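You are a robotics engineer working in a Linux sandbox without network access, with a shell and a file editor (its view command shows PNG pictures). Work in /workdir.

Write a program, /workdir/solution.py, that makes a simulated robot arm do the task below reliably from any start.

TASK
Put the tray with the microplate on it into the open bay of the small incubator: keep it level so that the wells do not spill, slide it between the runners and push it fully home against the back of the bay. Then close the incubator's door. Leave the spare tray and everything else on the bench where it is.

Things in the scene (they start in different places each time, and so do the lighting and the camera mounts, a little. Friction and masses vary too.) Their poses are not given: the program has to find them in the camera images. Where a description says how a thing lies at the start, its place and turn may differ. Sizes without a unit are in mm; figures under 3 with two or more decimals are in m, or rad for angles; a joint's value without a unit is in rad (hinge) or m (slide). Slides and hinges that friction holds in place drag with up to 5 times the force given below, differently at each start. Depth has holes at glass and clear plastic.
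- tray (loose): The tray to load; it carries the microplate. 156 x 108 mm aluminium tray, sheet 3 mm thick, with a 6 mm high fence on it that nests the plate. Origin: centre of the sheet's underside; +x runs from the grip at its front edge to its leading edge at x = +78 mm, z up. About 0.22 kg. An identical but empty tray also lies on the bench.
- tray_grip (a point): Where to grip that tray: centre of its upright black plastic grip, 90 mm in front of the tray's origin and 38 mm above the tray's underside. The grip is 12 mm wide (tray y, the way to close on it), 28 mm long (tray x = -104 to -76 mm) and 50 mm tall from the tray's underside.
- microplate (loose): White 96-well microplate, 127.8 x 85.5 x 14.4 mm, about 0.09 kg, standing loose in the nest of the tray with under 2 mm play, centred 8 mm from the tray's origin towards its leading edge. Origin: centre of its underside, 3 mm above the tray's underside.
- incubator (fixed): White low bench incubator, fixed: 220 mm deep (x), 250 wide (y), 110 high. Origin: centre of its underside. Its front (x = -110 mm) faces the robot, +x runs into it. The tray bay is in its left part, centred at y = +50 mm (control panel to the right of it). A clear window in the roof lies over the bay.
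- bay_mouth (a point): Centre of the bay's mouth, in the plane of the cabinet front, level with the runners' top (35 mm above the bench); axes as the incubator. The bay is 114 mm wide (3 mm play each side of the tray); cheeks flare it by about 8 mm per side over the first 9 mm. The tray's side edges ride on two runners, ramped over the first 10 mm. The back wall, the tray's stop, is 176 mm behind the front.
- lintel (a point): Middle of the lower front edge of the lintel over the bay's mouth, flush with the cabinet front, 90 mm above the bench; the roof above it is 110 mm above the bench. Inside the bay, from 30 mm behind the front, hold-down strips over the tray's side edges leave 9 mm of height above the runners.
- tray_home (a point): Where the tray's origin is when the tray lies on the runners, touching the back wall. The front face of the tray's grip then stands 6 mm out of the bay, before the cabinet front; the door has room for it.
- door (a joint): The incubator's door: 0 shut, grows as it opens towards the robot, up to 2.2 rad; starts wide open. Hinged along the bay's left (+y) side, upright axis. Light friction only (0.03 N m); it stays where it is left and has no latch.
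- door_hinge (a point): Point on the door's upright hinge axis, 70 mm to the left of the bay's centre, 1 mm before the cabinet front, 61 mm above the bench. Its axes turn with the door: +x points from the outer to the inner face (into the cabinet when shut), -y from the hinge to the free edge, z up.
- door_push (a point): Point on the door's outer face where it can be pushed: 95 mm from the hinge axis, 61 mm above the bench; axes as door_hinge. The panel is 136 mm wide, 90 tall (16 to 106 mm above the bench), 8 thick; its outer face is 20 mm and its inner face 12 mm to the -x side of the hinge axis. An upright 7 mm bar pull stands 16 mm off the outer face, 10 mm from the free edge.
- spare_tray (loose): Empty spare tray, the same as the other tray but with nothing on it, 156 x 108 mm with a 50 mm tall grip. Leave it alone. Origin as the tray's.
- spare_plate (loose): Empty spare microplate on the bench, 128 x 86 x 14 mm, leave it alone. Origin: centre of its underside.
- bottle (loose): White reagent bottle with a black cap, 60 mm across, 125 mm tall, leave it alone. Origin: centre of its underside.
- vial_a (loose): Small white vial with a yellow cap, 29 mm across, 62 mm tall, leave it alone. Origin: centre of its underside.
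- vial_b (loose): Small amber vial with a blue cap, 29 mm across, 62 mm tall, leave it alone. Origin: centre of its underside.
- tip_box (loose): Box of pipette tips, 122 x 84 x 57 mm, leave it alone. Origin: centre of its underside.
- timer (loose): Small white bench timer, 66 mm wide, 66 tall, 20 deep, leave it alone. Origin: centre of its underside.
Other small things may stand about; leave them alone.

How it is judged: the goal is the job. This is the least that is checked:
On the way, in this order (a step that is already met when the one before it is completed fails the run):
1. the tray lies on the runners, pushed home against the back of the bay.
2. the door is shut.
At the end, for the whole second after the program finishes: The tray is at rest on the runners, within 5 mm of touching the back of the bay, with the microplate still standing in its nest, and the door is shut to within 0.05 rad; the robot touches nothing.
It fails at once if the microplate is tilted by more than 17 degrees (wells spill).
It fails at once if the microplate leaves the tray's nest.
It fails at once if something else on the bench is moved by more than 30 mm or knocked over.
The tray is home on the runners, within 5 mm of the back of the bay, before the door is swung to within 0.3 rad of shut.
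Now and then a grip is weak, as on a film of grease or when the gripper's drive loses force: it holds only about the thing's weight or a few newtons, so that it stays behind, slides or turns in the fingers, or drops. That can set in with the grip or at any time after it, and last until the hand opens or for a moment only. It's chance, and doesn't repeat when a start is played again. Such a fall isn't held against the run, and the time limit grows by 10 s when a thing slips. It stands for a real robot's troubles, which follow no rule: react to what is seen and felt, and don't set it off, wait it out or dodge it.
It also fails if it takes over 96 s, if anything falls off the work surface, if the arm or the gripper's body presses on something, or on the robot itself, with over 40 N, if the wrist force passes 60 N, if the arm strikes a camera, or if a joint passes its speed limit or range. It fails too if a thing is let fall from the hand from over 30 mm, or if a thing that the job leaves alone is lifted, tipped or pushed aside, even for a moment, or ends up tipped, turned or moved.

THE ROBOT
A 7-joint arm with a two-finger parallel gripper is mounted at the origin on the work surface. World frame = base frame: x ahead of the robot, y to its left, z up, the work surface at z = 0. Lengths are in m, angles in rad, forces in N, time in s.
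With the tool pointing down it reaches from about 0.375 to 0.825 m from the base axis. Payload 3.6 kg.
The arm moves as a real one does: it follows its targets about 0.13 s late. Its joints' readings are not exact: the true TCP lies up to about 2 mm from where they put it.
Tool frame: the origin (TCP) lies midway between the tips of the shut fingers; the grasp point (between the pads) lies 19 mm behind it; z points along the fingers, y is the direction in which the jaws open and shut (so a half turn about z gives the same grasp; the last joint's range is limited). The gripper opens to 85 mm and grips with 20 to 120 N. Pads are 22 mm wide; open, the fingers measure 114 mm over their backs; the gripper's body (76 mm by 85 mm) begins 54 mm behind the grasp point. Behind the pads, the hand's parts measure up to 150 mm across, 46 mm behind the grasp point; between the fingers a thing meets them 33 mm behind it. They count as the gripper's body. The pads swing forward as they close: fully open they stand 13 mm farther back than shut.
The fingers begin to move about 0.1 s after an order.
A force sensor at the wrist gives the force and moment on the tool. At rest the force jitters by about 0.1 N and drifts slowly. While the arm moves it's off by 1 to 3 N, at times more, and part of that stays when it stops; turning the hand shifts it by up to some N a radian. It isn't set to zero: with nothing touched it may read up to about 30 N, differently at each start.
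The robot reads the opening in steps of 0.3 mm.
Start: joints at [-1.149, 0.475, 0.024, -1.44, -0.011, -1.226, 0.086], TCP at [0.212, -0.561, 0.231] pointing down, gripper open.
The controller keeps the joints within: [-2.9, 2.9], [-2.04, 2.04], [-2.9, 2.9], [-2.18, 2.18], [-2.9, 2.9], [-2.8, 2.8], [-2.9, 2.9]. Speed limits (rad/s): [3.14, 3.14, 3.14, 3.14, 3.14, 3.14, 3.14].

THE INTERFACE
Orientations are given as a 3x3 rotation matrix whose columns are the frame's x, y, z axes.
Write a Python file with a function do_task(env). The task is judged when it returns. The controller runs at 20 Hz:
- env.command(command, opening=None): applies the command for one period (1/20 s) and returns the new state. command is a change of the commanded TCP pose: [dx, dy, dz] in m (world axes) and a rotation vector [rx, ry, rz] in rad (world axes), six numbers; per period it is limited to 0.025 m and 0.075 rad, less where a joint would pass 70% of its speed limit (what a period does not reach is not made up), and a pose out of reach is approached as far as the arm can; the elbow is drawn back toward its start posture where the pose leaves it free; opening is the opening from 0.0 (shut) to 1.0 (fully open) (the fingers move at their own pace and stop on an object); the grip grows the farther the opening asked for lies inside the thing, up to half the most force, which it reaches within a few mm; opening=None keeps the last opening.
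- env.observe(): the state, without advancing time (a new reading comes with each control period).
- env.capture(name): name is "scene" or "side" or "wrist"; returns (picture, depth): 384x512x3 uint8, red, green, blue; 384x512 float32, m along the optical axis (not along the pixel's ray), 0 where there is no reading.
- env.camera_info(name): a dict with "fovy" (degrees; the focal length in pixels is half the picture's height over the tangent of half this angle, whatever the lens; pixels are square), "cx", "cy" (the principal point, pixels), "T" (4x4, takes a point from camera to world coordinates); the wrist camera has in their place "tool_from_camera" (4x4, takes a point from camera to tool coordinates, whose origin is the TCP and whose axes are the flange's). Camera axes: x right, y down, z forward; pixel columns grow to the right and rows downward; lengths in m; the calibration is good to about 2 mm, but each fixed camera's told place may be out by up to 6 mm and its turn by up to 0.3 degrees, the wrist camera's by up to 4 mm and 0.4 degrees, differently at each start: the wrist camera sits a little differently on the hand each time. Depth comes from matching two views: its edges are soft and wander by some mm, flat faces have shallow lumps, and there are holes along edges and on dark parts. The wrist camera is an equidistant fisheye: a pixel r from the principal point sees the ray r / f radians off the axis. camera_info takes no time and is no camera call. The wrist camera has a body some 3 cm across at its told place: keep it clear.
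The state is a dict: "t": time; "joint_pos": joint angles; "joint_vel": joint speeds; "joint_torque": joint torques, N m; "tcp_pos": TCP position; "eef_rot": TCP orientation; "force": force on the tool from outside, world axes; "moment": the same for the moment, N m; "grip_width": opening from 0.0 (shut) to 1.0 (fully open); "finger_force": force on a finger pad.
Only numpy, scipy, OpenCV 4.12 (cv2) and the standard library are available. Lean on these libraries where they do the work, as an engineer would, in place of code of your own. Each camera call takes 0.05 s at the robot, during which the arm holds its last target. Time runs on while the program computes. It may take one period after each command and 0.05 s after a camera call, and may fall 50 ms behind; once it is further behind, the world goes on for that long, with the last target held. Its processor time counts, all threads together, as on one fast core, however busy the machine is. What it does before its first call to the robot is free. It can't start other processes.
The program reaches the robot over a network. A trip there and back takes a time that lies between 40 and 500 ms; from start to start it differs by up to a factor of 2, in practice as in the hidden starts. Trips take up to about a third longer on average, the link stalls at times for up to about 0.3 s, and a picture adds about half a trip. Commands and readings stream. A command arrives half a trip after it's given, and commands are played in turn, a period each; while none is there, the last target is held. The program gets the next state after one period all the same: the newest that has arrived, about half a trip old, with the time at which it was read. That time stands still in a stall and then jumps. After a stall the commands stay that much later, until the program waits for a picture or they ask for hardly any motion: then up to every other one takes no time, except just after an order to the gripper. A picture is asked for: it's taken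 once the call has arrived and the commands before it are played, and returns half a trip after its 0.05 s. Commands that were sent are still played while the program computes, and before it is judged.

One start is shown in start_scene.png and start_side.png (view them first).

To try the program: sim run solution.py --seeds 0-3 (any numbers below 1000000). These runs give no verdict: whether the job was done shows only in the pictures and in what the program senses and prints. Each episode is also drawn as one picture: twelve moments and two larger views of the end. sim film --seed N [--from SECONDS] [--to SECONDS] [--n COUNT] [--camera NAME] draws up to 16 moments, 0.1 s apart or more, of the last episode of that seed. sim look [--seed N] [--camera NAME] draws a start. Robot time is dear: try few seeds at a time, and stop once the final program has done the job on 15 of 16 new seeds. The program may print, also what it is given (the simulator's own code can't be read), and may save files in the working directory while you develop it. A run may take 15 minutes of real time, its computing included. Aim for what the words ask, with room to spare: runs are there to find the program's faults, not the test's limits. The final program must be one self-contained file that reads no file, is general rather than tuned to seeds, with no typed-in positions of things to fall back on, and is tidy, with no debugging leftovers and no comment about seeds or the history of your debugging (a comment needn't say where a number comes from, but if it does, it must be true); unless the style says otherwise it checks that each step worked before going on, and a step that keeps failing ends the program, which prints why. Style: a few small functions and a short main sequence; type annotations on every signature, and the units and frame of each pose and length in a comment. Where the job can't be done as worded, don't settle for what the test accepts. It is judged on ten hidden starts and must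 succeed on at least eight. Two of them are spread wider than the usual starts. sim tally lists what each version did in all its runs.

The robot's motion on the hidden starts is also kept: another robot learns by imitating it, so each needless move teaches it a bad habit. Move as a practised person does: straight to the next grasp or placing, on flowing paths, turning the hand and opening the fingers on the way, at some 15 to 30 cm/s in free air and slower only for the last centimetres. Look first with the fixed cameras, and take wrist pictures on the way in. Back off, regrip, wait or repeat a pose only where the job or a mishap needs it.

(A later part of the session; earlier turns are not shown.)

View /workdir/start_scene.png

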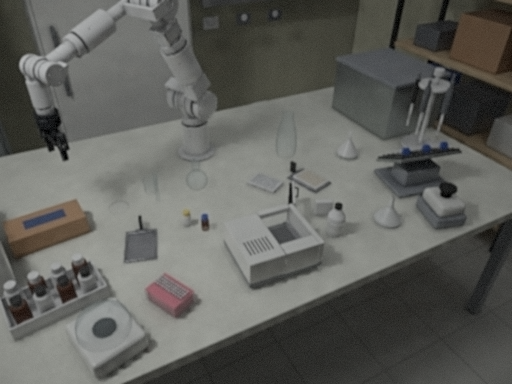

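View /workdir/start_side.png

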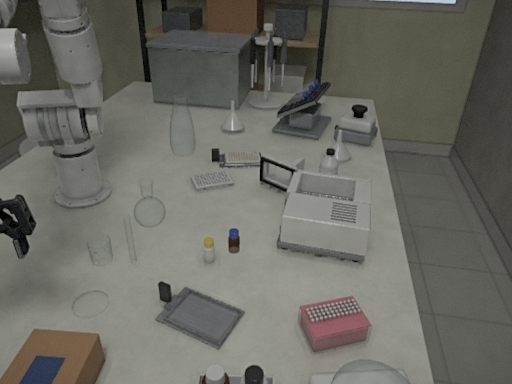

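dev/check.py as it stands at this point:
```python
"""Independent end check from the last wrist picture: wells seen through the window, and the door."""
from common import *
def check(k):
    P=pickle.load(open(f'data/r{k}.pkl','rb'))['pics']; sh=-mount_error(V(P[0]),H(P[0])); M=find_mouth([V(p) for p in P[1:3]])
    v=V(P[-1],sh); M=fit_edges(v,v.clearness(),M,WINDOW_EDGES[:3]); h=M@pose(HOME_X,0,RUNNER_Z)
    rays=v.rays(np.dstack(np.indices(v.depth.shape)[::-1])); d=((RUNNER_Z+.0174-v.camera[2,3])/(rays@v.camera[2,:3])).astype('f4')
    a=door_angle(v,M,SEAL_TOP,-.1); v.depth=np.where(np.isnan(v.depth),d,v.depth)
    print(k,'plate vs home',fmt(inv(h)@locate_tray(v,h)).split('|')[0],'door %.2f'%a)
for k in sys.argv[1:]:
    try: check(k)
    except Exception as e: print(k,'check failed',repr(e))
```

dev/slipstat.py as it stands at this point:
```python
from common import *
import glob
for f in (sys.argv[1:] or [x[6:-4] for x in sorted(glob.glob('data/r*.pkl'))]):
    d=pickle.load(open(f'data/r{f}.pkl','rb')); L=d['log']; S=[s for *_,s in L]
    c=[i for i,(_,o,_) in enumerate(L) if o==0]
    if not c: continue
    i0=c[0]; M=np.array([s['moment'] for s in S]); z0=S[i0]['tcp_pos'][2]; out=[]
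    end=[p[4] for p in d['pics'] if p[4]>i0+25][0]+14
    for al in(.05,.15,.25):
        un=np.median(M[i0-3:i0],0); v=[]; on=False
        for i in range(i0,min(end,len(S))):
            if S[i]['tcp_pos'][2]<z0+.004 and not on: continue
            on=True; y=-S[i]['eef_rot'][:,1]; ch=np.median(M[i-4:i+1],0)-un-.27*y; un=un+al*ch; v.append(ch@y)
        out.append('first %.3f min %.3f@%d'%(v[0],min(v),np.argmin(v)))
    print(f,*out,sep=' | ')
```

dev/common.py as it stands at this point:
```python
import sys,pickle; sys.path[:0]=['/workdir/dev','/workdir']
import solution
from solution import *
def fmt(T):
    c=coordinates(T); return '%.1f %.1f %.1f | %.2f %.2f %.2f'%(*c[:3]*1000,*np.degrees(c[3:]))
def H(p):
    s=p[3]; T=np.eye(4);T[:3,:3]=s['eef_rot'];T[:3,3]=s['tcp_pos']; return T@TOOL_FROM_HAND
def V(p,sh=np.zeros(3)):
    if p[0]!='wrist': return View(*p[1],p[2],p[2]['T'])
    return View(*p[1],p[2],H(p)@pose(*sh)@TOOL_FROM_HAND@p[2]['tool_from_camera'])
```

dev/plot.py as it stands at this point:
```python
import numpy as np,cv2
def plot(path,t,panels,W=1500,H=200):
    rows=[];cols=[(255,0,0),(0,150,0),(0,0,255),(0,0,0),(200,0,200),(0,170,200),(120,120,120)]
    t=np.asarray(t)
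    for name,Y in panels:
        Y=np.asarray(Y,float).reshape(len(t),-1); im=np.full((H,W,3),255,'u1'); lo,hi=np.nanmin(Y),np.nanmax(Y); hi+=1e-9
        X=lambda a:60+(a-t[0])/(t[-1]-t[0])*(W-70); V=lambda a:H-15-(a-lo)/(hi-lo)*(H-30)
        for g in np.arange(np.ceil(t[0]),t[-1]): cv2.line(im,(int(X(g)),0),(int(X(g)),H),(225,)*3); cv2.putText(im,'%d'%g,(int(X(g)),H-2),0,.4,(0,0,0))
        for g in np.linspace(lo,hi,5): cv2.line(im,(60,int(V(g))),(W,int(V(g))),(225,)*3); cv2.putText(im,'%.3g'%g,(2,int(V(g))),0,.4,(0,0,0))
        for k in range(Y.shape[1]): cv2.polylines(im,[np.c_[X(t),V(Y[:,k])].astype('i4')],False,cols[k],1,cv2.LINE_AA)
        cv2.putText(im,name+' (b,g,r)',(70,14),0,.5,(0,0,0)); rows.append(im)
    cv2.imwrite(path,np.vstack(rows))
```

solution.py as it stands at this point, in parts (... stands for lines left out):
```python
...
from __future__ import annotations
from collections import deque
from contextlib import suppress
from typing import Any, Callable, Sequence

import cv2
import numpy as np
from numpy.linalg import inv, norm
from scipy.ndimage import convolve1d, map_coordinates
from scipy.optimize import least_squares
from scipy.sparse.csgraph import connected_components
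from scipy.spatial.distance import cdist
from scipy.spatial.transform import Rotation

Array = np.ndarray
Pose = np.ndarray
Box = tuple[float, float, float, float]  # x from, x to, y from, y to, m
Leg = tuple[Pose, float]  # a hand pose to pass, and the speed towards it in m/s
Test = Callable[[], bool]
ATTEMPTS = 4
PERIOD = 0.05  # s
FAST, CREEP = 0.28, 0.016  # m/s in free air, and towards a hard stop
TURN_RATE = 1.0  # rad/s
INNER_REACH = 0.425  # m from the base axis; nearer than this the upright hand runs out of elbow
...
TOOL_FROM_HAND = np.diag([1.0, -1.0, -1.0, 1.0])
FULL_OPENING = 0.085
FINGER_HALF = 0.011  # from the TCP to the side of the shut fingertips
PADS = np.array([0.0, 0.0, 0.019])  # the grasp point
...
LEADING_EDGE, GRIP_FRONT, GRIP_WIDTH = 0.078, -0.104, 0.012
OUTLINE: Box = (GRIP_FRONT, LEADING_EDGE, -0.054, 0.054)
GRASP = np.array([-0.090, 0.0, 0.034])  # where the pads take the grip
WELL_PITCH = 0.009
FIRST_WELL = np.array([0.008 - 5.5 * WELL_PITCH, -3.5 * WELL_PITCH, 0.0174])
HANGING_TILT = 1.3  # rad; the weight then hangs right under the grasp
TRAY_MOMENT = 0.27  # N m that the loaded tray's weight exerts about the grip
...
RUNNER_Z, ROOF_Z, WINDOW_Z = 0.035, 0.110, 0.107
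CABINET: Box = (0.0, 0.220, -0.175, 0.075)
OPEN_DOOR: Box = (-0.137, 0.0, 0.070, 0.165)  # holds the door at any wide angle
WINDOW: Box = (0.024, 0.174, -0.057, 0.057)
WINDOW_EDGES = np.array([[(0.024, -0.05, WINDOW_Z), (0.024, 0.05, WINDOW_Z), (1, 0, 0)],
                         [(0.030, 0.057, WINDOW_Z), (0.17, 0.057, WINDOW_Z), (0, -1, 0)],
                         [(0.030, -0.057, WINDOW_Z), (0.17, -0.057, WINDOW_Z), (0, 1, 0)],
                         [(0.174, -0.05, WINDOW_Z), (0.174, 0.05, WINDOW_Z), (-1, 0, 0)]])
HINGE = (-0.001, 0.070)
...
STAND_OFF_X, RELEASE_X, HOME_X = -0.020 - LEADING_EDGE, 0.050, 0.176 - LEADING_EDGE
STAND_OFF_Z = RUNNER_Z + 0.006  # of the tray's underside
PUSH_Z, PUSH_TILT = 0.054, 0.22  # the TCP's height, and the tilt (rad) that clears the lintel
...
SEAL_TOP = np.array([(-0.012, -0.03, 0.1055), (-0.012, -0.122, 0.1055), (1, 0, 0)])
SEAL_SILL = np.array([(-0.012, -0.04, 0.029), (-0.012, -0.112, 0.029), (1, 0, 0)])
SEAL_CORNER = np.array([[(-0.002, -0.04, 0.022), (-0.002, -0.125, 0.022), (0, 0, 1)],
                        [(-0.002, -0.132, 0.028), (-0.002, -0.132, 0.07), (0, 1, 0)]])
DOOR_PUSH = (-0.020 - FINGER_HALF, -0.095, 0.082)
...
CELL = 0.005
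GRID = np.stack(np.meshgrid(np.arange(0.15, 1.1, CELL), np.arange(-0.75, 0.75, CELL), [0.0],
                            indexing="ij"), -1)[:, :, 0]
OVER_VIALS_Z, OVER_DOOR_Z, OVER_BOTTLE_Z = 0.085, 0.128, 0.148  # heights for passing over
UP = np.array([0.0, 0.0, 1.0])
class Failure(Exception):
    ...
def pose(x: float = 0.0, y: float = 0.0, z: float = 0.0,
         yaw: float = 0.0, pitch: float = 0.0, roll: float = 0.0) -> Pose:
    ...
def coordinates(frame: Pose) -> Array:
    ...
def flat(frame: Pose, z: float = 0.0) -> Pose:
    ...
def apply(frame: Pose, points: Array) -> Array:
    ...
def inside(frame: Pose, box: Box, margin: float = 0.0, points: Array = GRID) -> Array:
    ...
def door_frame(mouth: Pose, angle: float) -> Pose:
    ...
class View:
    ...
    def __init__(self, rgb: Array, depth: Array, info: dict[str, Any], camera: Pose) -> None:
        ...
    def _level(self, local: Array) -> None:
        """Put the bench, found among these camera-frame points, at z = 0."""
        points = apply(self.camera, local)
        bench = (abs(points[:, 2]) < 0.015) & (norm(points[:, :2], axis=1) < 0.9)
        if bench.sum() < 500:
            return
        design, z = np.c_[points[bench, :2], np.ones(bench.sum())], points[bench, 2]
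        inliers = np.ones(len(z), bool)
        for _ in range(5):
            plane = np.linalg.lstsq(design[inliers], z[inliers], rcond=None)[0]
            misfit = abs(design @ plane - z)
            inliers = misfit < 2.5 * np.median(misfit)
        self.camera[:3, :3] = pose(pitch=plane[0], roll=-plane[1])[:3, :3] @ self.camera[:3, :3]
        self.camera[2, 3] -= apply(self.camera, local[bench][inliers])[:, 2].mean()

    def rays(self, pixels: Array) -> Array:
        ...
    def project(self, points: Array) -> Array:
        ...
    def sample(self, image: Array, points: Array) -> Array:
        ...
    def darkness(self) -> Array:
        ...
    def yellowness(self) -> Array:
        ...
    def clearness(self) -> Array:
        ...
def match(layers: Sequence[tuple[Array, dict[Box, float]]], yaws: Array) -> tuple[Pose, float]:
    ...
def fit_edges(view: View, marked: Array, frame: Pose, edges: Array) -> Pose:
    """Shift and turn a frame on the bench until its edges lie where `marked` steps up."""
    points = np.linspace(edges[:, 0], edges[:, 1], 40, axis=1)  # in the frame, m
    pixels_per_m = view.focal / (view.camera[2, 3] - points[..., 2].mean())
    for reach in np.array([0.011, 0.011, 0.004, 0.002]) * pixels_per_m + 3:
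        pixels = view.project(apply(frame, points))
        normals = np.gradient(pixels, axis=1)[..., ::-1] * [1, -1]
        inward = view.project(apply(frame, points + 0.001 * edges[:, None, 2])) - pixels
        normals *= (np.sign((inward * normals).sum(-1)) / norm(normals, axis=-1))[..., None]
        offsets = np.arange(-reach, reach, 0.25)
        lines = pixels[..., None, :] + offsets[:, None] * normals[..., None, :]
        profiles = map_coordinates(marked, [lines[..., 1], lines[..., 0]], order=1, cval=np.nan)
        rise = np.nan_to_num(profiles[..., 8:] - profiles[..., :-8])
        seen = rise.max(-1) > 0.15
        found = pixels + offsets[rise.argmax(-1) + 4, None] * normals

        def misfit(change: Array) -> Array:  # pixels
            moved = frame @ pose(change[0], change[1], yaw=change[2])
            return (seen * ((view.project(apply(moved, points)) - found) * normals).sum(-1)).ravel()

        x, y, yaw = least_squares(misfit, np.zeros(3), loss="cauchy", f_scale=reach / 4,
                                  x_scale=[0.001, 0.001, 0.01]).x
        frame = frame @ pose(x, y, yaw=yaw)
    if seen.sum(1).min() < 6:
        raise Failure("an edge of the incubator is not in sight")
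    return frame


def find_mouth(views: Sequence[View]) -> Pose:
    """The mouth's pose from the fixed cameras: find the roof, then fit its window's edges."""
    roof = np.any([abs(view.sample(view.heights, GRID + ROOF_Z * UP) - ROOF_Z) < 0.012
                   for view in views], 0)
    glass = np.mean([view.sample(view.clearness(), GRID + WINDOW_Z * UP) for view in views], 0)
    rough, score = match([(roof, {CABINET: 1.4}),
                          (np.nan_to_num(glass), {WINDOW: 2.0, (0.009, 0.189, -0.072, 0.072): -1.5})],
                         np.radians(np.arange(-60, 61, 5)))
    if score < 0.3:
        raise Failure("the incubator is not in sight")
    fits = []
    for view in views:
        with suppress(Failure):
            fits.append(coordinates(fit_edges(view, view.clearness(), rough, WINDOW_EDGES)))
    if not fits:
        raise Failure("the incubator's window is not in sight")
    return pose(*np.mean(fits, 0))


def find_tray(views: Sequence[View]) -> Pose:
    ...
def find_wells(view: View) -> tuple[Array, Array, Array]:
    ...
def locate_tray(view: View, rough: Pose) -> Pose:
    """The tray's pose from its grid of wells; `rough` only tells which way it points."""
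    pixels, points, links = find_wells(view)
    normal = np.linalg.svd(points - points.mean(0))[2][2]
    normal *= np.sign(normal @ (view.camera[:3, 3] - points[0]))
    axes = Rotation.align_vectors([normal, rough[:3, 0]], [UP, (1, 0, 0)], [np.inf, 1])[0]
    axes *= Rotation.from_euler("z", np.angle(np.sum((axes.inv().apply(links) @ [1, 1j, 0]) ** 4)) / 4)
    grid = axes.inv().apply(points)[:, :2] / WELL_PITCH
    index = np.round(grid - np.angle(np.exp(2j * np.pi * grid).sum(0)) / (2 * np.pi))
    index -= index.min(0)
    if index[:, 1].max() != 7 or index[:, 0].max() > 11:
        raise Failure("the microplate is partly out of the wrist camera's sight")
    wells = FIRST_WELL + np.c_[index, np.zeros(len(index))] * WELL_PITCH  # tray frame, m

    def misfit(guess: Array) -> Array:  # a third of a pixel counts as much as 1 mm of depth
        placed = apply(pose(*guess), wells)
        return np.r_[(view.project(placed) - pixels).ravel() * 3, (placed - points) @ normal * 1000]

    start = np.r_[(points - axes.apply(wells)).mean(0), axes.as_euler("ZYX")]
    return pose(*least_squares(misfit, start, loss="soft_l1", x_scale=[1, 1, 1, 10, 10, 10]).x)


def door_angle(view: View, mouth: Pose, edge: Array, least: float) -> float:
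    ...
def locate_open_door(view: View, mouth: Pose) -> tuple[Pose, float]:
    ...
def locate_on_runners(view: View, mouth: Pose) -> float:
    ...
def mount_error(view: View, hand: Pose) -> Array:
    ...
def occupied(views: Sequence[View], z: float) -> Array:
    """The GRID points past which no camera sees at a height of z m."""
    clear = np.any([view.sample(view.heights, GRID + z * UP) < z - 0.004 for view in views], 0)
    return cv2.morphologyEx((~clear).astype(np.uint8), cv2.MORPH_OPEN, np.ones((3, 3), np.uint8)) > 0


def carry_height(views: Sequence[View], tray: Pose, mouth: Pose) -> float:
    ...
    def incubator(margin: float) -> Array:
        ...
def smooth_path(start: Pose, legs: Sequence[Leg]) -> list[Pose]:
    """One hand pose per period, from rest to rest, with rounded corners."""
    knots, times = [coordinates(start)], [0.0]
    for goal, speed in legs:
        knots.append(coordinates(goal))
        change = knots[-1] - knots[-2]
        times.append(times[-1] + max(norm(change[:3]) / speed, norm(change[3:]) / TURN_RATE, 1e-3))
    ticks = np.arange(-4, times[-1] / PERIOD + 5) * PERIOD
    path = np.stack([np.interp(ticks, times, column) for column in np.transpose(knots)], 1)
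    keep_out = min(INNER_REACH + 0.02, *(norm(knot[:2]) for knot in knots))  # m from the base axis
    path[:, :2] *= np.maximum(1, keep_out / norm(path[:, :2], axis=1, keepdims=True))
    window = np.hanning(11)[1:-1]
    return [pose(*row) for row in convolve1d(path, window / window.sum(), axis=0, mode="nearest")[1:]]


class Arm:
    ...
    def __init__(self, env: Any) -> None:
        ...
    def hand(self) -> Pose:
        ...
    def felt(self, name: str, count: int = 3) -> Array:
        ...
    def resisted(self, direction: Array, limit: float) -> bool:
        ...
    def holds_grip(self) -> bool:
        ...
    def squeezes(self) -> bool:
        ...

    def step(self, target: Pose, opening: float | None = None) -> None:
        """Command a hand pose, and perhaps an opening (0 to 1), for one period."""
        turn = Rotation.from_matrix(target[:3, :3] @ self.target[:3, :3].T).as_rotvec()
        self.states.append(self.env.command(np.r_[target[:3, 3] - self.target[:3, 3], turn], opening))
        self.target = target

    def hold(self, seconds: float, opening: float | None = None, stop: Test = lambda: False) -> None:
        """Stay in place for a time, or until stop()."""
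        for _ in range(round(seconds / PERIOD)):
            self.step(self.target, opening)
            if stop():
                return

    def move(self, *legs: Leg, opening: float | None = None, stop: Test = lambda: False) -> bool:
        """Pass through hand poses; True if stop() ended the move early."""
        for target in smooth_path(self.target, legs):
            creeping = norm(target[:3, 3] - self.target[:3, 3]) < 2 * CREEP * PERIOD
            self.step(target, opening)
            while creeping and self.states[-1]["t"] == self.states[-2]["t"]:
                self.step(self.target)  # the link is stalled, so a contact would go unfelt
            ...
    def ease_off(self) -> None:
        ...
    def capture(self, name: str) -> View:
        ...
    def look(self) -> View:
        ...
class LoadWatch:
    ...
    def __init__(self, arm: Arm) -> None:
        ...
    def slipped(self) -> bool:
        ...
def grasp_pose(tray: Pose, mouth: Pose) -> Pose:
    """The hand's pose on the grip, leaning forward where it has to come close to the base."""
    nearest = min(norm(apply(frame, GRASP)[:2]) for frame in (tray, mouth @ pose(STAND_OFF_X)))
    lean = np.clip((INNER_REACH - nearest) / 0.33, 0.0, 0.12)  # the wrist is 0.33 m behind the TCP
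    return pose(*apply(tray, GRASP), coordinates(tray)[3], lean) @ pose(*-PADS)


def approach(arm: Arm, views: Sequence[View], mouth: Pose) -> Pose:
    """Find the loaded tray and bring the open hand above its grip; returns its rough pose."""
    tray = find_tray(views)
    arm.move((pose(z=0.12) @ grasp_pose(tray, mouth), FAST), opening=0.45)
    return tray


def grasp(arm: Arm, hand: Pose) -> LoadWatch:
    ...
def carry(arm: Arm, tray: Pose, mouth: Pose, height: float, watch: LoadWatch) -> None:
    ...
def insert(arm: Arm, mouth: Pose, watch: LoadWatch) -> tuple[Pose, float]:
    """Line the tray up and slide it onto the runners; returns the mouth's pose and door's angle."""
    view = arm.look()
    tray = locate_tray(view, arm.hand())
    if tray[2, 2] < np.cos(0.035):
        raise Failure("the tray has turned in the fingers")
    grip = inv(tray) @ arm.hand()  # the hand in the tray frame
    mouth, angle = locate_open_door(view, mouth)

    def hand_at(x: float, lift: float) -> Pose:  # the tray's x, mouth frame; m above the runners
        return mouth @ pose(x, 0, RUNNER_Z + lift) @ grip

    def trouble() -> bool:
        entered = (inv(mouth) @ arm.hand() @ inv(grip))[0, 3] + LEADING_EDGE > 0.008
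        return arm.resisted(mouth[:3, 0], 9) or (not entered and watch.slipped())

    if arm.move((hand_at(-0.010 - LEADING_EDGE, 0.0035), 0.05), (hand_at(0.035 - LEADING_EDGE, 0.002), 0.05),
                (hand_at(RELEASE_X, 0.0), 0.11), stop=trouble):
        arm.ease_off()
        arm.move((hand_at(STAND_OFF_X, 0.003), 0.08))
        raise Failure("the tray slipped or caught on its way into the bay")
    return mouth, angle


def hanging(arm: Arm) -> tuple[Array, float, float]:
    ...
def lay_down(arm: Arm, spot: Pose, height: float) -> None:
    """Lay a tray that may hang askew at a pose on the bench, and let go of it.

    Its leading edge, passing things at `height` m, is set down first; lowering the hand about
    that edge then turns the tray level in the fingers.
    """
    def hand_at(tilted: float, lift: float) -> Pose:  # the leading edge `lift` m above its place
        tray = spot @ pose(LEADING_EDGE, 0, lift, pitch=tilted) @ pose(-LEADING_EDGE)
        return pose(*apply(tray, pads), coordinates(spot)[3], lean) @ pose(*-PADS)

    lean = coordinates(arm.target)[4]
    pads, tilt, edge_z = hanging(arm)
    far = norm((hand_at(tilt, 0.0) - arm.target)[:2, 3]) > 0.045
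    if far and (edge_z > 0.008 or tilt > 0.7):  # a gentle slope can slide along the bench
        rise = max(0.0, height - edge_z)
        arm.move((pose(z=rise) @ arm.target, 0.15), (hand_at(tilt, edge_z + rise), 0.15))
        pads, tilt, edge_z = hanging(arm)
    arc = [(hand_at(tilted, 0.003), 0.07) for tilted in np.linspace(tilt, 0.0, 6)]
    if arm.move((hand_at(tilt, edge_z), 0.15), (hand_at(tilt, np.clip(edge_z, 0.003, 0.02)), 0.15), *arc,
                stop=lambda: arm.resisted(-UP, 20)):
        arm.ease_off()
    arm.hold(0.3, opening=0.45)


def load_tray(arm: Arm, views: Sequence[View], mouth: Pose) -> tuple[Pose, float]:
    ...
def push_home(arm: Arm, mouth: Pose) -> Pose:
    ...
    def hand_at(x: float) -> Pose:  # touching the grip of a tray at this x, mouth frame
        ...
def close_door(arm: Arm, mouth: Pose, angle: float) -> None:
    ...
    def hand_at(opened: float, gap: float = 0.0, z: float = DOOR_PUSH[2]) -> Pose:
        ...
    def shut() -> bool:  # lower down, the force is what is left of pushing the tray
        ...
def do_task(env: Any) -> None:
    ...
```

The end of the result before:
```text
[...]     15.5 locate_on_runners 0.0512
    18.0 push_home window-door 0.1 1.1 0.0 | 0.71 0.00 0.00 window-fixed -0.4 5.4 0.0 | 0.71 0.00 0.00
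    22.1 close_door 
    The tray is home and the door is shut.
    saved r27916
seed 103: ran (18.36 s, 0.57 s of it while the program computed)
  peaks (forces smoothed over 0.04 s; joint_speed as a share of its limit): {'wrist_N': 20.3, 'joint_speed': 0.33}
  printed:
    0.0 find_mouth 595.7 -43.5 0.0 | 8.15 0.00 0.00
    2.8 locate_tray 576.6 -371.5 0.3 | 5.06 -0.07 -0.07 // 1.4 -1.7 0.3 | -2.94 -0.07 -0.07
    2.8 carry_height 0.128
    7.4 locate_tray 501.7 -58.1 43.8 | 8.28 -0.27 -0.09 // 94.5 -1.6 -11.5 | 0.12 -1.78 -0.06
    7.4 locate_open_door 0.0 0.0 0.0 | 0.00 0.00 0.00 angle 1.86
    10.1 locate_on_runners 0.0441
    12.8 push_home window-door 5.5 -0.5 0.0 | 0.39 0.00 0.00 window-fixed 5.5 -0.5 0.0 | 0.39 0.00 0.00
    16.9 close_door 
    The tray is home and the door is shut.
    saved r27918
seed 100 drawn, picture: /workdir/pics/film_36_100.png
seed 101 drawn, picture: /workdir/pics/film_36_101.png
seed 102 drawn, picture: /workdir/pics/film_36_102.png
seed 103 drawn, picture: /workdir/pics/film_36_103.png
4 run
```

```bash
cd /workdir; python dev/check.py 27913 27917 27916 27918; python dev/slipstat.py 27913 27917 27916 27918; sim tally | tail -2; cat > dev/y.py <<'E'
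from common import *
from plot import plot
pan=[]
for f in sys.argv[1:]:
    d=pickle.load(open(f'data/r{f}.pkl','rb')); L=d['log']; i0=[i for i,(_,o,_) in enumerate(L) if o==0][0]; S=[s for *_,s in L][i0-10:i0+90]
    M=np.array([s['moment'] for s in S]); F=np.array([s['force'] for s in S]); y=-np.array([s['eef_rot'][:,1] for s in S])
    pan.append((f,np.c_[((M-np.median(M[7:10],0))*y).sum(1),[s['tcp_pos'][2] for s in S],[s['finger_force']/600 for s in S],-(F-F[9])[:,2]/30,[s['tcp_pos'][1] for s in S]]))
plot('pics/a.png',np.arange(100)*.05,pan,H=300)
ims=[]
for f,ks in(('27916',(3,4,6)),('27918',(3,4,5))):
    P=pickle.load(open(f'data/r{f}.pkl','rb'))['pics']
    ims.append(np.hstack([P[k][1][0][...,::-1] for k in ks]))
    for k in ks:
        v=V(P[k]); raw=H(P[k])@TOOL_FROM_HAND@P[k][2]['tool_from_camera']; print(f,k,'lev',fmt(inv(H(P[k]))@v.camera@inv(raw)@H(P[k])))
cv2.imwrite('pics/b.png',np.vstack(ims))
E
python dev/y.py 27917 27916
```

View /workdir/pics/a.png

View /workdir/pics/b.png

```text
27913 plate vs home -0.3 -2.8 -0.4  door -0.00
27917 plate vs home -1.5 0.9 -0.0  door -0.00
27916 plate vs home -1.3 -0.3 -0.0  door -0.00
27918 plate vs home -0.3 1.0 0.3  door -0.00
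27913 | first 0.042 min -0.041@40 | first 0.042 min -0.038@20 | first 0.042 min -0.037@37
27917 | first 0.012 min -0.030@26 | first 0.012 min -0.033@24 | first 0.012 min -0.030@24
27916 | first 0.012 min -0.062@16 | first 0.012 min -0.051@16 | first 0.012 min -0.048@30
27918 | first 0.019 min -0.040@15 | first 0.019 min -0.041@15 | first 0.019 min -0.039@15
version 13, dev/wrap.py: 4 runs, on seeds 100-103; peak wrist force 22 N, highest fall 2 mm, largest shift of a thing to be left alone 0 mm
The program as it stands hasn't run.
27916 3 lev 0.3 0.0 5.4 | 0.00 -0.18 0.02
27916 4 lev 0.2 0.3 5.3 | 0.00 -0.12 0.11
27916 6 lev -3.7 -2.8 0.3 | -0.03 1.51 -1.14
27918 3 lev 0.4 -0.4 3.1 | -0.00 -0.21 -0.16
27918 4 lev 0.6 -0.2 2.6 | -0.00 -0.29 -0.07
27918 5 lev 0.5 -0.1 2.0 | -0.00 -0.21 -0.05
```

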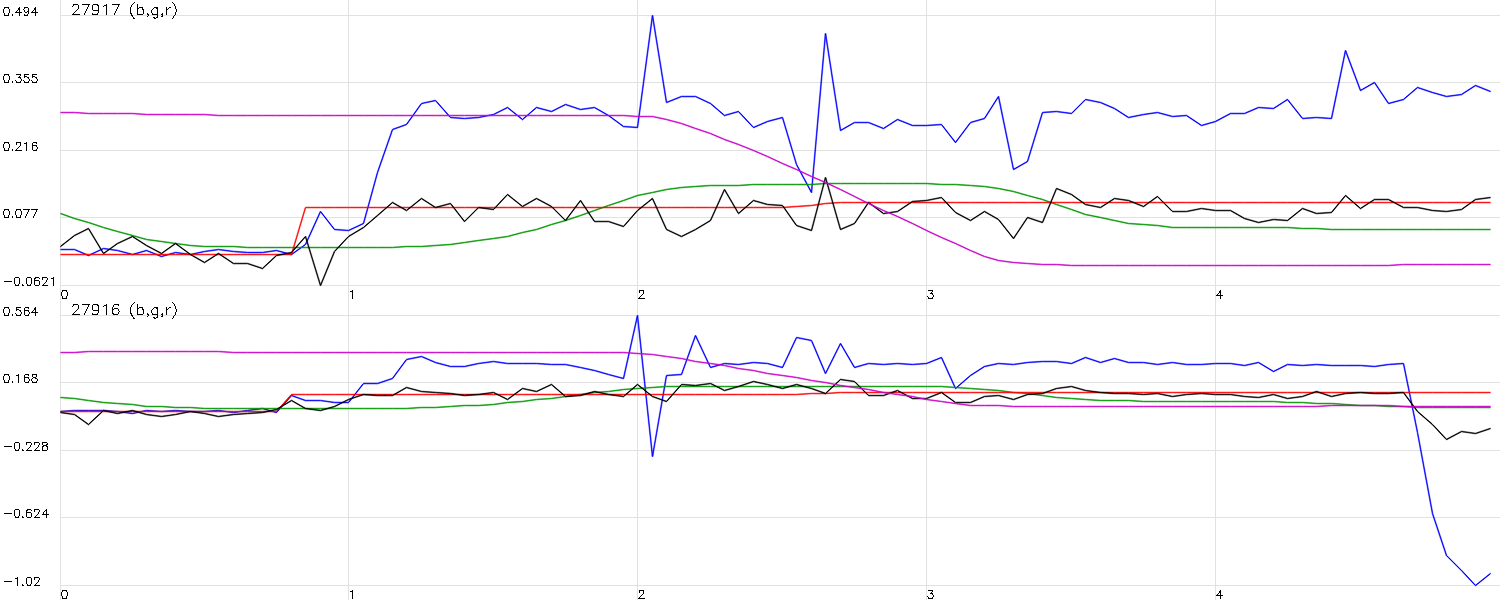

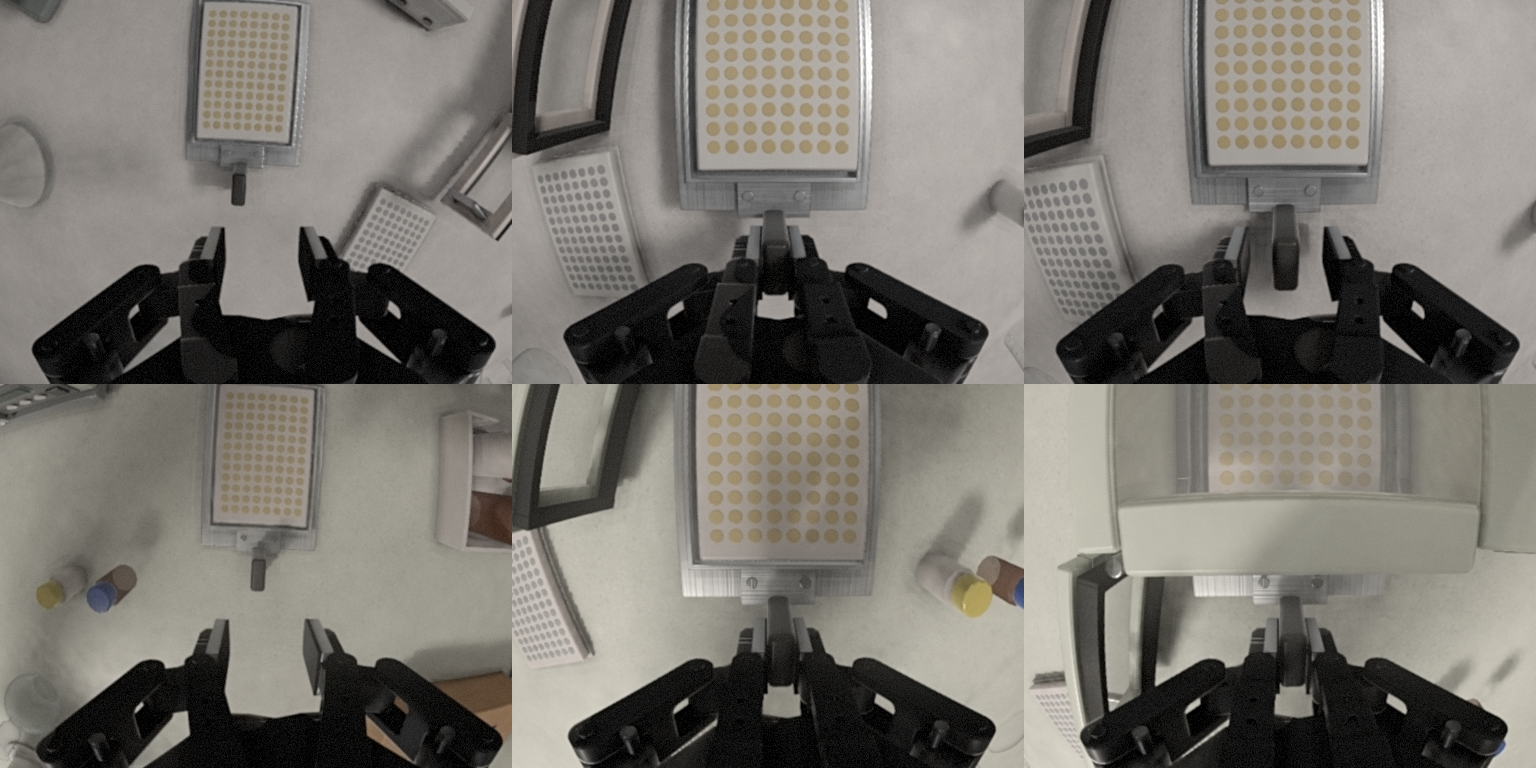

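```bash
cd /workdir; cat > dev/y.py <<'E'
from common import *
np.set_printoptions(suppress=True,linewidth=200,precision=2)
for f,a,b in(('27917',47,58),('27916',47,58),('2',44,54)):
    d=pickle.load(open(f'data/r{f}.pkl','rb')); L=d['log']; i0=[i for i,(_,o,_) in enumerate(L) if o==0][0]; S=[s for *_,s in L][i0-10:i0+90]
    for s in S[a:b]: print(f,'%.2f'%s['t'],(s['tcp_pos']*1e3).round(),s['force']-S[a]['force'],s['moment']-S[a]['moment'],'%.1f %.2f'%(s['finger_force'],s['grip_width']*85))
E
python dev/y.py; sim film --seed 101 --from 7.3 --to 8.4 --n 12 --camera side
```

```text
27917 7.79 [380. 227. 143.] [0. 0. 0.] [0. 0. 0.] 58.5 11.32
27917 7.84 [387. 214. 144.] [ 0.91  0.95 -0.83] [ 0.01 -0.03 -0.  ] 58.5 11.32
27917 7.89 [394. 202. 145.] [ 0.31 -0.25 -0.55] [ 0.   -0.02 -0.01] 58.5 11.32
27917 7.94 [400. 189. 145.] [-1.02  0.12 -0.49] [ 0.01 -0.01 -0.02] 58.5 11.32
27917 7.99 [406. 176. 146.] [-0.39  1.58  0.76] [-0.01 -0.11 -0.01] 59.6 11.01
27917 8.04 [412. 162. 146.] [-0.96  2.09  1.06] [ 0.04 -0.16 -0.02] 61.3 11.01
27917 8.09 [417. 149. 146.] [ 1.09  1.79 -2.2 ] [-0.02  0.16 -0.02] 63.7 11.01
27917 8.14 [422. 135. 146.] [0.35 0.27 1.01] [-0.01 -0.04 -0.01] 64.3 11.01
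27917 8.19 [426. 121. 146.] [ 1.03 -0.29  0.6 ] [ 0.   -0.02 -0.02] 64.3 11.01
27917 8.24 [430. 106. 146.] [ 1.39  1.41 -0.68] [-0.01 -0.02 -0.02] 64.3 11.01
27917 8.29 [433.  92. 146.] [ 0.81 -0.04  0.02] [-0.   -0.04 -0.01] 64.3 11.01
27916 7.69 [417. 251. 145.] [0. 0. 0.] [0. 0. 0.] 58.4 11.32
27916 7.74 [417. 237. 145.] [ 0.12  0.4  -0.85] [ 0.    0.01 -0.01] 58.4 11.32
27916 7.79 [417. 223. 145.] [ 0.27 -1.08 -0.38] [ 0.01  0.   -0.  ] 58.4 11.32
27916 7.84 [417. 209. 145.] [ 1.07 -0.48  0.45] [ 0.02 -0.02  0.01] 58.4 11.32
27916 7.89 [417. 195. 145.] [ 1.47 -0.18 -0.27] [-0.    0.16 -0.01] 59.1 11.01
27916 7.94 [416. 181. 145.] [ 0.6  -0.58  0.45] [-0.    0.14 -0.  ] 61.1 11.01
27916 7.99 [416. 167. 145.] [ 0.45 -1.61  1.28] [ 0.02 -0.05  0.  ] 63.7 11.01
27916 8.04 [416. 153. 145.] [ 0.98 -2.01 -1.24] [ 0.02  0.12 -0.01] 64.9 11.01
27916 8.09 [416. 139. 145.] [-1.64 -1.57 -0.8 ] [ 0.02 -0.01  0.01] 65.4 11.01
27916 8.14 [415. 125. 145.] [ 0.15 -2.11  1.56] [ 0.04  0.01 -0.  ] 65.3 11.01
27916 8.19 [415. 111. 145.] [ 1.38 -1.32  1.61] [0.04 0.01 0.  ] 65.3 11.01
2 7.50 [500. 254. 154.] [0. 0. 0.] [0. 0. 0.] 58.8 11.32
2 7.55 [497. 242. 156.] [1.13 0.07 0.09] [-0.02 -0.02  0.01] 58.8 11.32
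2 7.60 [495. 230. 156.] [0.09 0.16 0.38] [-0.14  0.08 -0.06] 58.7 11.32
2 7.65 [493. 218. 157.] [ 0.44  1.49 -0.32] [-0.07  0.03 -0.01] 58.7 11.32
2 7.70 [492. 207. 157.] [ 1.53  0.06 -0.52] [-0.07  0.05 -0.01] 58.7 11.32
2 7.75 [490. 195. 157.] [ 0.66 -0.76 -1.25] [-0.06  0.05 -0.01] 58.7 11.32
2 7.80 [488. 183. 157.] [ 1.42 -0.68 -1.76] [-0.06  0.05 -0.01] 58.7 11.32
2 7.85 [486. 171. 157.] [ 0.74 -0.57 -0.66] [-0.07  0.05 -0.01] 58.7 11.32
2 7.90 [485. 159. 157.] [ 1.5   0.92 -1.03] [-0.07  0.06 -0.01] 58.7 11.32
2 7.95 [483. 147. 157.] [-0.26  1.65 -1.38] [-0.07  0.04 -0.02] 58.7 11.32
picture: /workdir/pics/part_2_101.png
```

View /workdir/pics/part_2_101.png

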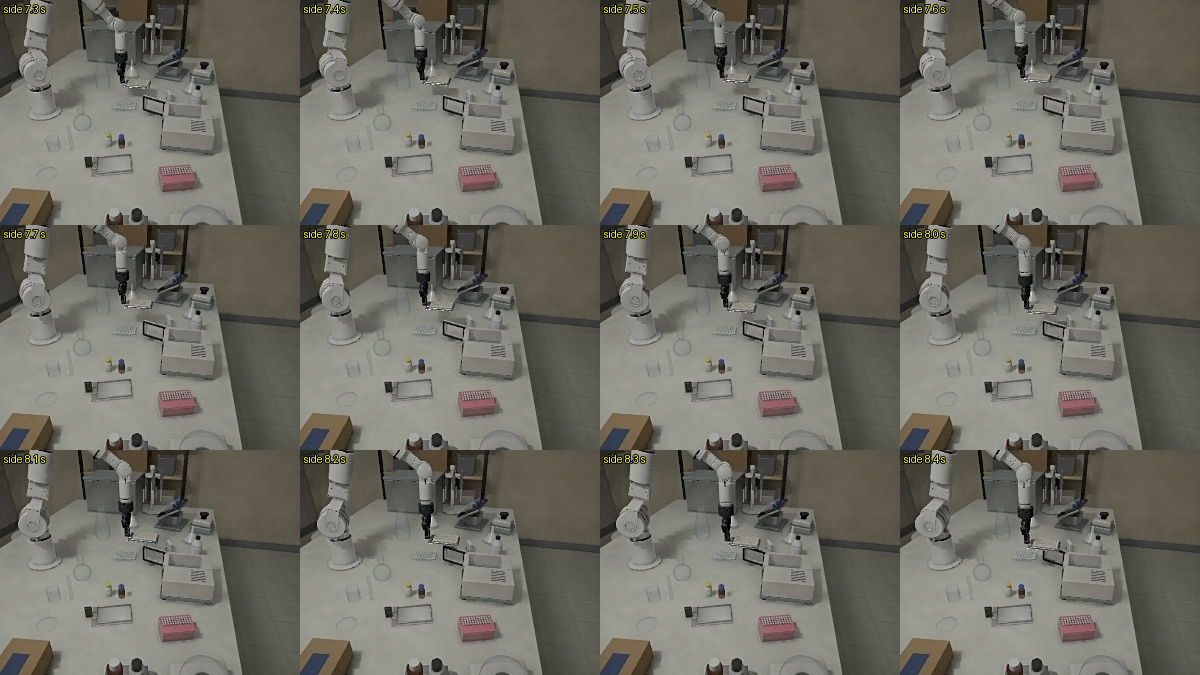

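```bash
cd /workdir; python - <<'E'
s=open('solution.py').read()
def rep(a,b):
    global s
    assert s.count(a)==1,a
    s=s.replace(a,b)
rep("inliers = np.ones(len(z), bool)","inliers = abs(z - np.percentile(z, 25)) < 0.003  # low things lie on it, not under it")
rep("misfit < 2.5 * np.median(misfit)","misfit < 4 * np.median(misfit[inliers])")
rep("for _ in range(5):\n            plane","for _ in range(8):\n            plane")
rep("rise.max(-1) > 0.15","rise.max(-1) > 0.08")
rep("np.cos(0.035):","np.cos(0.07):  # more than the hand should make up for")
rep('''    if arm.move((hand_at(-0.010 - LEADING_EDGE, 0.0035), 0.05), (hand_at(0.035 - LEADING_EDGE, 0.002), 0.05),
''','''    if arm.move((hand_at(STAND_OFF_X + 0.006, 0.0035), 0.05),
                (hand_at(0.035 - LEADING_EDGE, 0.002), 0.05),  # under the hold-down strips
''')
# shorter lines
rep('''    rough, score = match([(roof, {CABINET: 1.4}),
                          (np.nan_to_num(glass), {WINDOW: 2.0, (0.009, 0.189, -0.072, 0.072): -1.5})],
''','''    window = {WINDOW: 2.0, (0.009, 0.189, -0.072, 0.072): -1.5}  # and with its surroundings
    rough, score = match([(roof, {CABINET: 1.4}), (np.nan_to_num(glass), window)],
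''')
rep('''    axes *= Rotation.from_euler("z", np.angle(np.sum((axes.inv().apply(links) @ [1, 1j, 0]) ** 4)) / 4)
''','''    turn = np.angle(np.sum((axes.inv().apply(links) @ [1, 1j, 0]) ** 4)) / 4  # modulo a right angle
    axes *= Rotation.from_euler("z", turn)
''')
rep('''    return cv2.morphologyEx((~clear).astype(np.uint8), cv2.MORPH_OPEN, np.ones((3, 3), np.uint8)) > 0''','''    return binary_opening(~clear, np.ones((3, 3)))''')
rep("import convolve1d","import binary_opening, convolve1d")
rep('''    return [pose(*row) for row in convolve1d(path, window / window.sum(), axis=0, mode="nearest")[1:]]''','''    path = convolve1d(path, window / window.sum(), axis=0, mode="nearest")
    return [pose(*row) for row in path[1:]]''')
rep('''        turn = Rotation.from_matrix(target[:3, :3] @ self.target[:3, :3].T).as_rotvec()
        self.states.append(self.env.command(np.r_[target[:3, 3] - self.target[:3, 3], turn], opening))''','''        shift = (target - self.target)[:3, 3]
        turn = Rotation.from_matrix(target[:3, :3] @ self.target[:3, :3].T).as_rotvec()
        self.states.append(self.env.command(np.r_[shift, turn], opening))''')
rep('''opening: float | None = None, stop: Test = lambda: False) -> None:''','''opening: float | None = None,
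             stop: Test = lambda: False) -> None:''')
rep('''    arc = [(hand_at(tilted, 0.003), 0.07) for tilted in np.linspace(tilt, 0.0, 6)]
    if arm.move((hand_at(tilt, edge_z), 0.15), (hand_at(tilt, np.clip(edge_z, 0.003, 0.02)), 0.15), *arc,
                stop=lambda: arm.resisted(-UP, 20)):''','''    down = [(hand_at(tilt, lift), 0.15) for lift in (edge_z, np.clip(edge_z, 0.003, 0.02))]
    arc = [(hand_at(tilted, 0.003), 0.07) for tilted in np.linspace(tilt, 0.0, 6)]
    if arm.move(*down, *arc, stop=lambda: arm.resisted(-UP, 20)):''')
rep("approach(arm: Arm, views: Sequence[View], mouth: Pose) -> Pose:\n    \"\"\"Find the loaded tray and bring the open hand above its grip;","approach(arm: Arm, views: Sequence[View], mouth: Pose) -> Pose:\n    \"\"\"Find the loaded tray and bring the open hand 0.12 m above its grip;")
open('solution.py','w').write(s)
E
awk 'length>100{print FILENAME": "FNR": "length}' solution.py
cat > dev/y.py <<'E'
from common import *
import glob
for f in sorted(glob.glob('data/r?????.pkl')):
    P=pickle.load(open(f,'rb'))['pics']; sh=-mount_error(V(P[0]),H(P[0])); vs=[V(p) for p in P[1:3]]; M=find_mouth(vs)
    lev=np.array([coordinates(inv(H(p))@V(p).camera@inv(H(p)@TOOL_FROM_HAND@p[2]['tool_from_camera'])@H(p)) for p in P if p[0]=='wrist'])
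    R=[i for i,p in enumerate(P) if p[0]=='wrist' and abs((inv(M)@H(p))[0,3]+.04)<.012 and H(p)[2,3]<.07]
    if not R: continue
    v=V(P[R[-1]],sh); T=fit_edges(v,v.clearness(),M,WINDOW_EDGES[:3]); M2,a=locate_open_door(V(P[R[-1]-1],sh),M)
    print(f[6:-4],'fixed',fmt(inv(T)@M)[:22],'  door',fmt(inv(T)@M2)[:9],'FALLBACK' if M2 is M else '','  lev spread z %.1f tilt %.2f'%(np.ptp(lev[:,2])*1e3,np.degrees(np.ptp(lev[:,4:],axis=0).max())))
E
python dev/y.py
```

```text
solution.py: 519: 101
11673 fixed 2.7 -0.4 0.0 | -0.72 0   door -1.1 -0.4    lev spread z 1.6 tilt 0.17
11675 fixed 0.6 -0.2 0.0 | -0.78 0   door -0.6 1.1     lev spread z 0.8 tilt 0.14
11677 fixed -1.8 0.3 0.0 | -0.41 0   door -0.7 0.1     lev spread z 2.1 tilt 0.23
11678 fixed 4.2 -6.4 0.0 | -0.16 0   door -0.7 -1.3    lev spread z 1.2 tilt 0.09
16143 fixed 1.4 1.1 0.0 | -0.53 0.   door -0.4 0.0     lev spread z 1.5 tilt 0.12
17252 fixed 0.4 -2.9 0.0 | 0.04 0.   door 0.2 -1.8     lev spread z 0.8 tilt 0.12
18580 fixed -0.2 -1.9 0.0 | -0.56    door -0.5 -1.0    lev spread z 1.9 tilt 0.11
19598 fixed -1.8 0.3 0.0 | -0.38 0   door -0.4 1.0     lev spread z 2.1 tilt 0.28
23064 fixed 1.7 0.6 0.0 | -0.62 0.   door 0.0 -1.1     lev spread z 2.8 tilt 0.49
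24602 fixed -0.3 -3.7 0.0 | -0.66    door -0.3 0.3     lev spread z 3.2 tilt 0.22
25677 fixed 2.0 1.0 0.0 | -0.27 0.   door 0.3 0.1 0    lev spread z 1.8 tilt 0.49
26856 fixed 3.8 3.3 0.0 | -0.63 0.   door -0.5 1.5     lev spread z 0.7 tilt 0.19
27913 fixed 4.6 -0.5 0.0 | -0.18 0   door 0.2 -2.2     lev spread z 0.9 tilt 0.26
27916 fixed 0.3 -5.6 0.0 | -0.77 0   door -0.2 -1.0    lev spread z 0.9 tilt 0.10
27917 fixed -2.0 1.3 0.0 | -0.67 0   door -0.5 0.5     lev spread z 0.8 tilt 0.12
27918 fixed -5.4 0.3 0.0 | -0.48 0   door -1.0 -0.9    lev spread z 1.0 tilt 0.10
```

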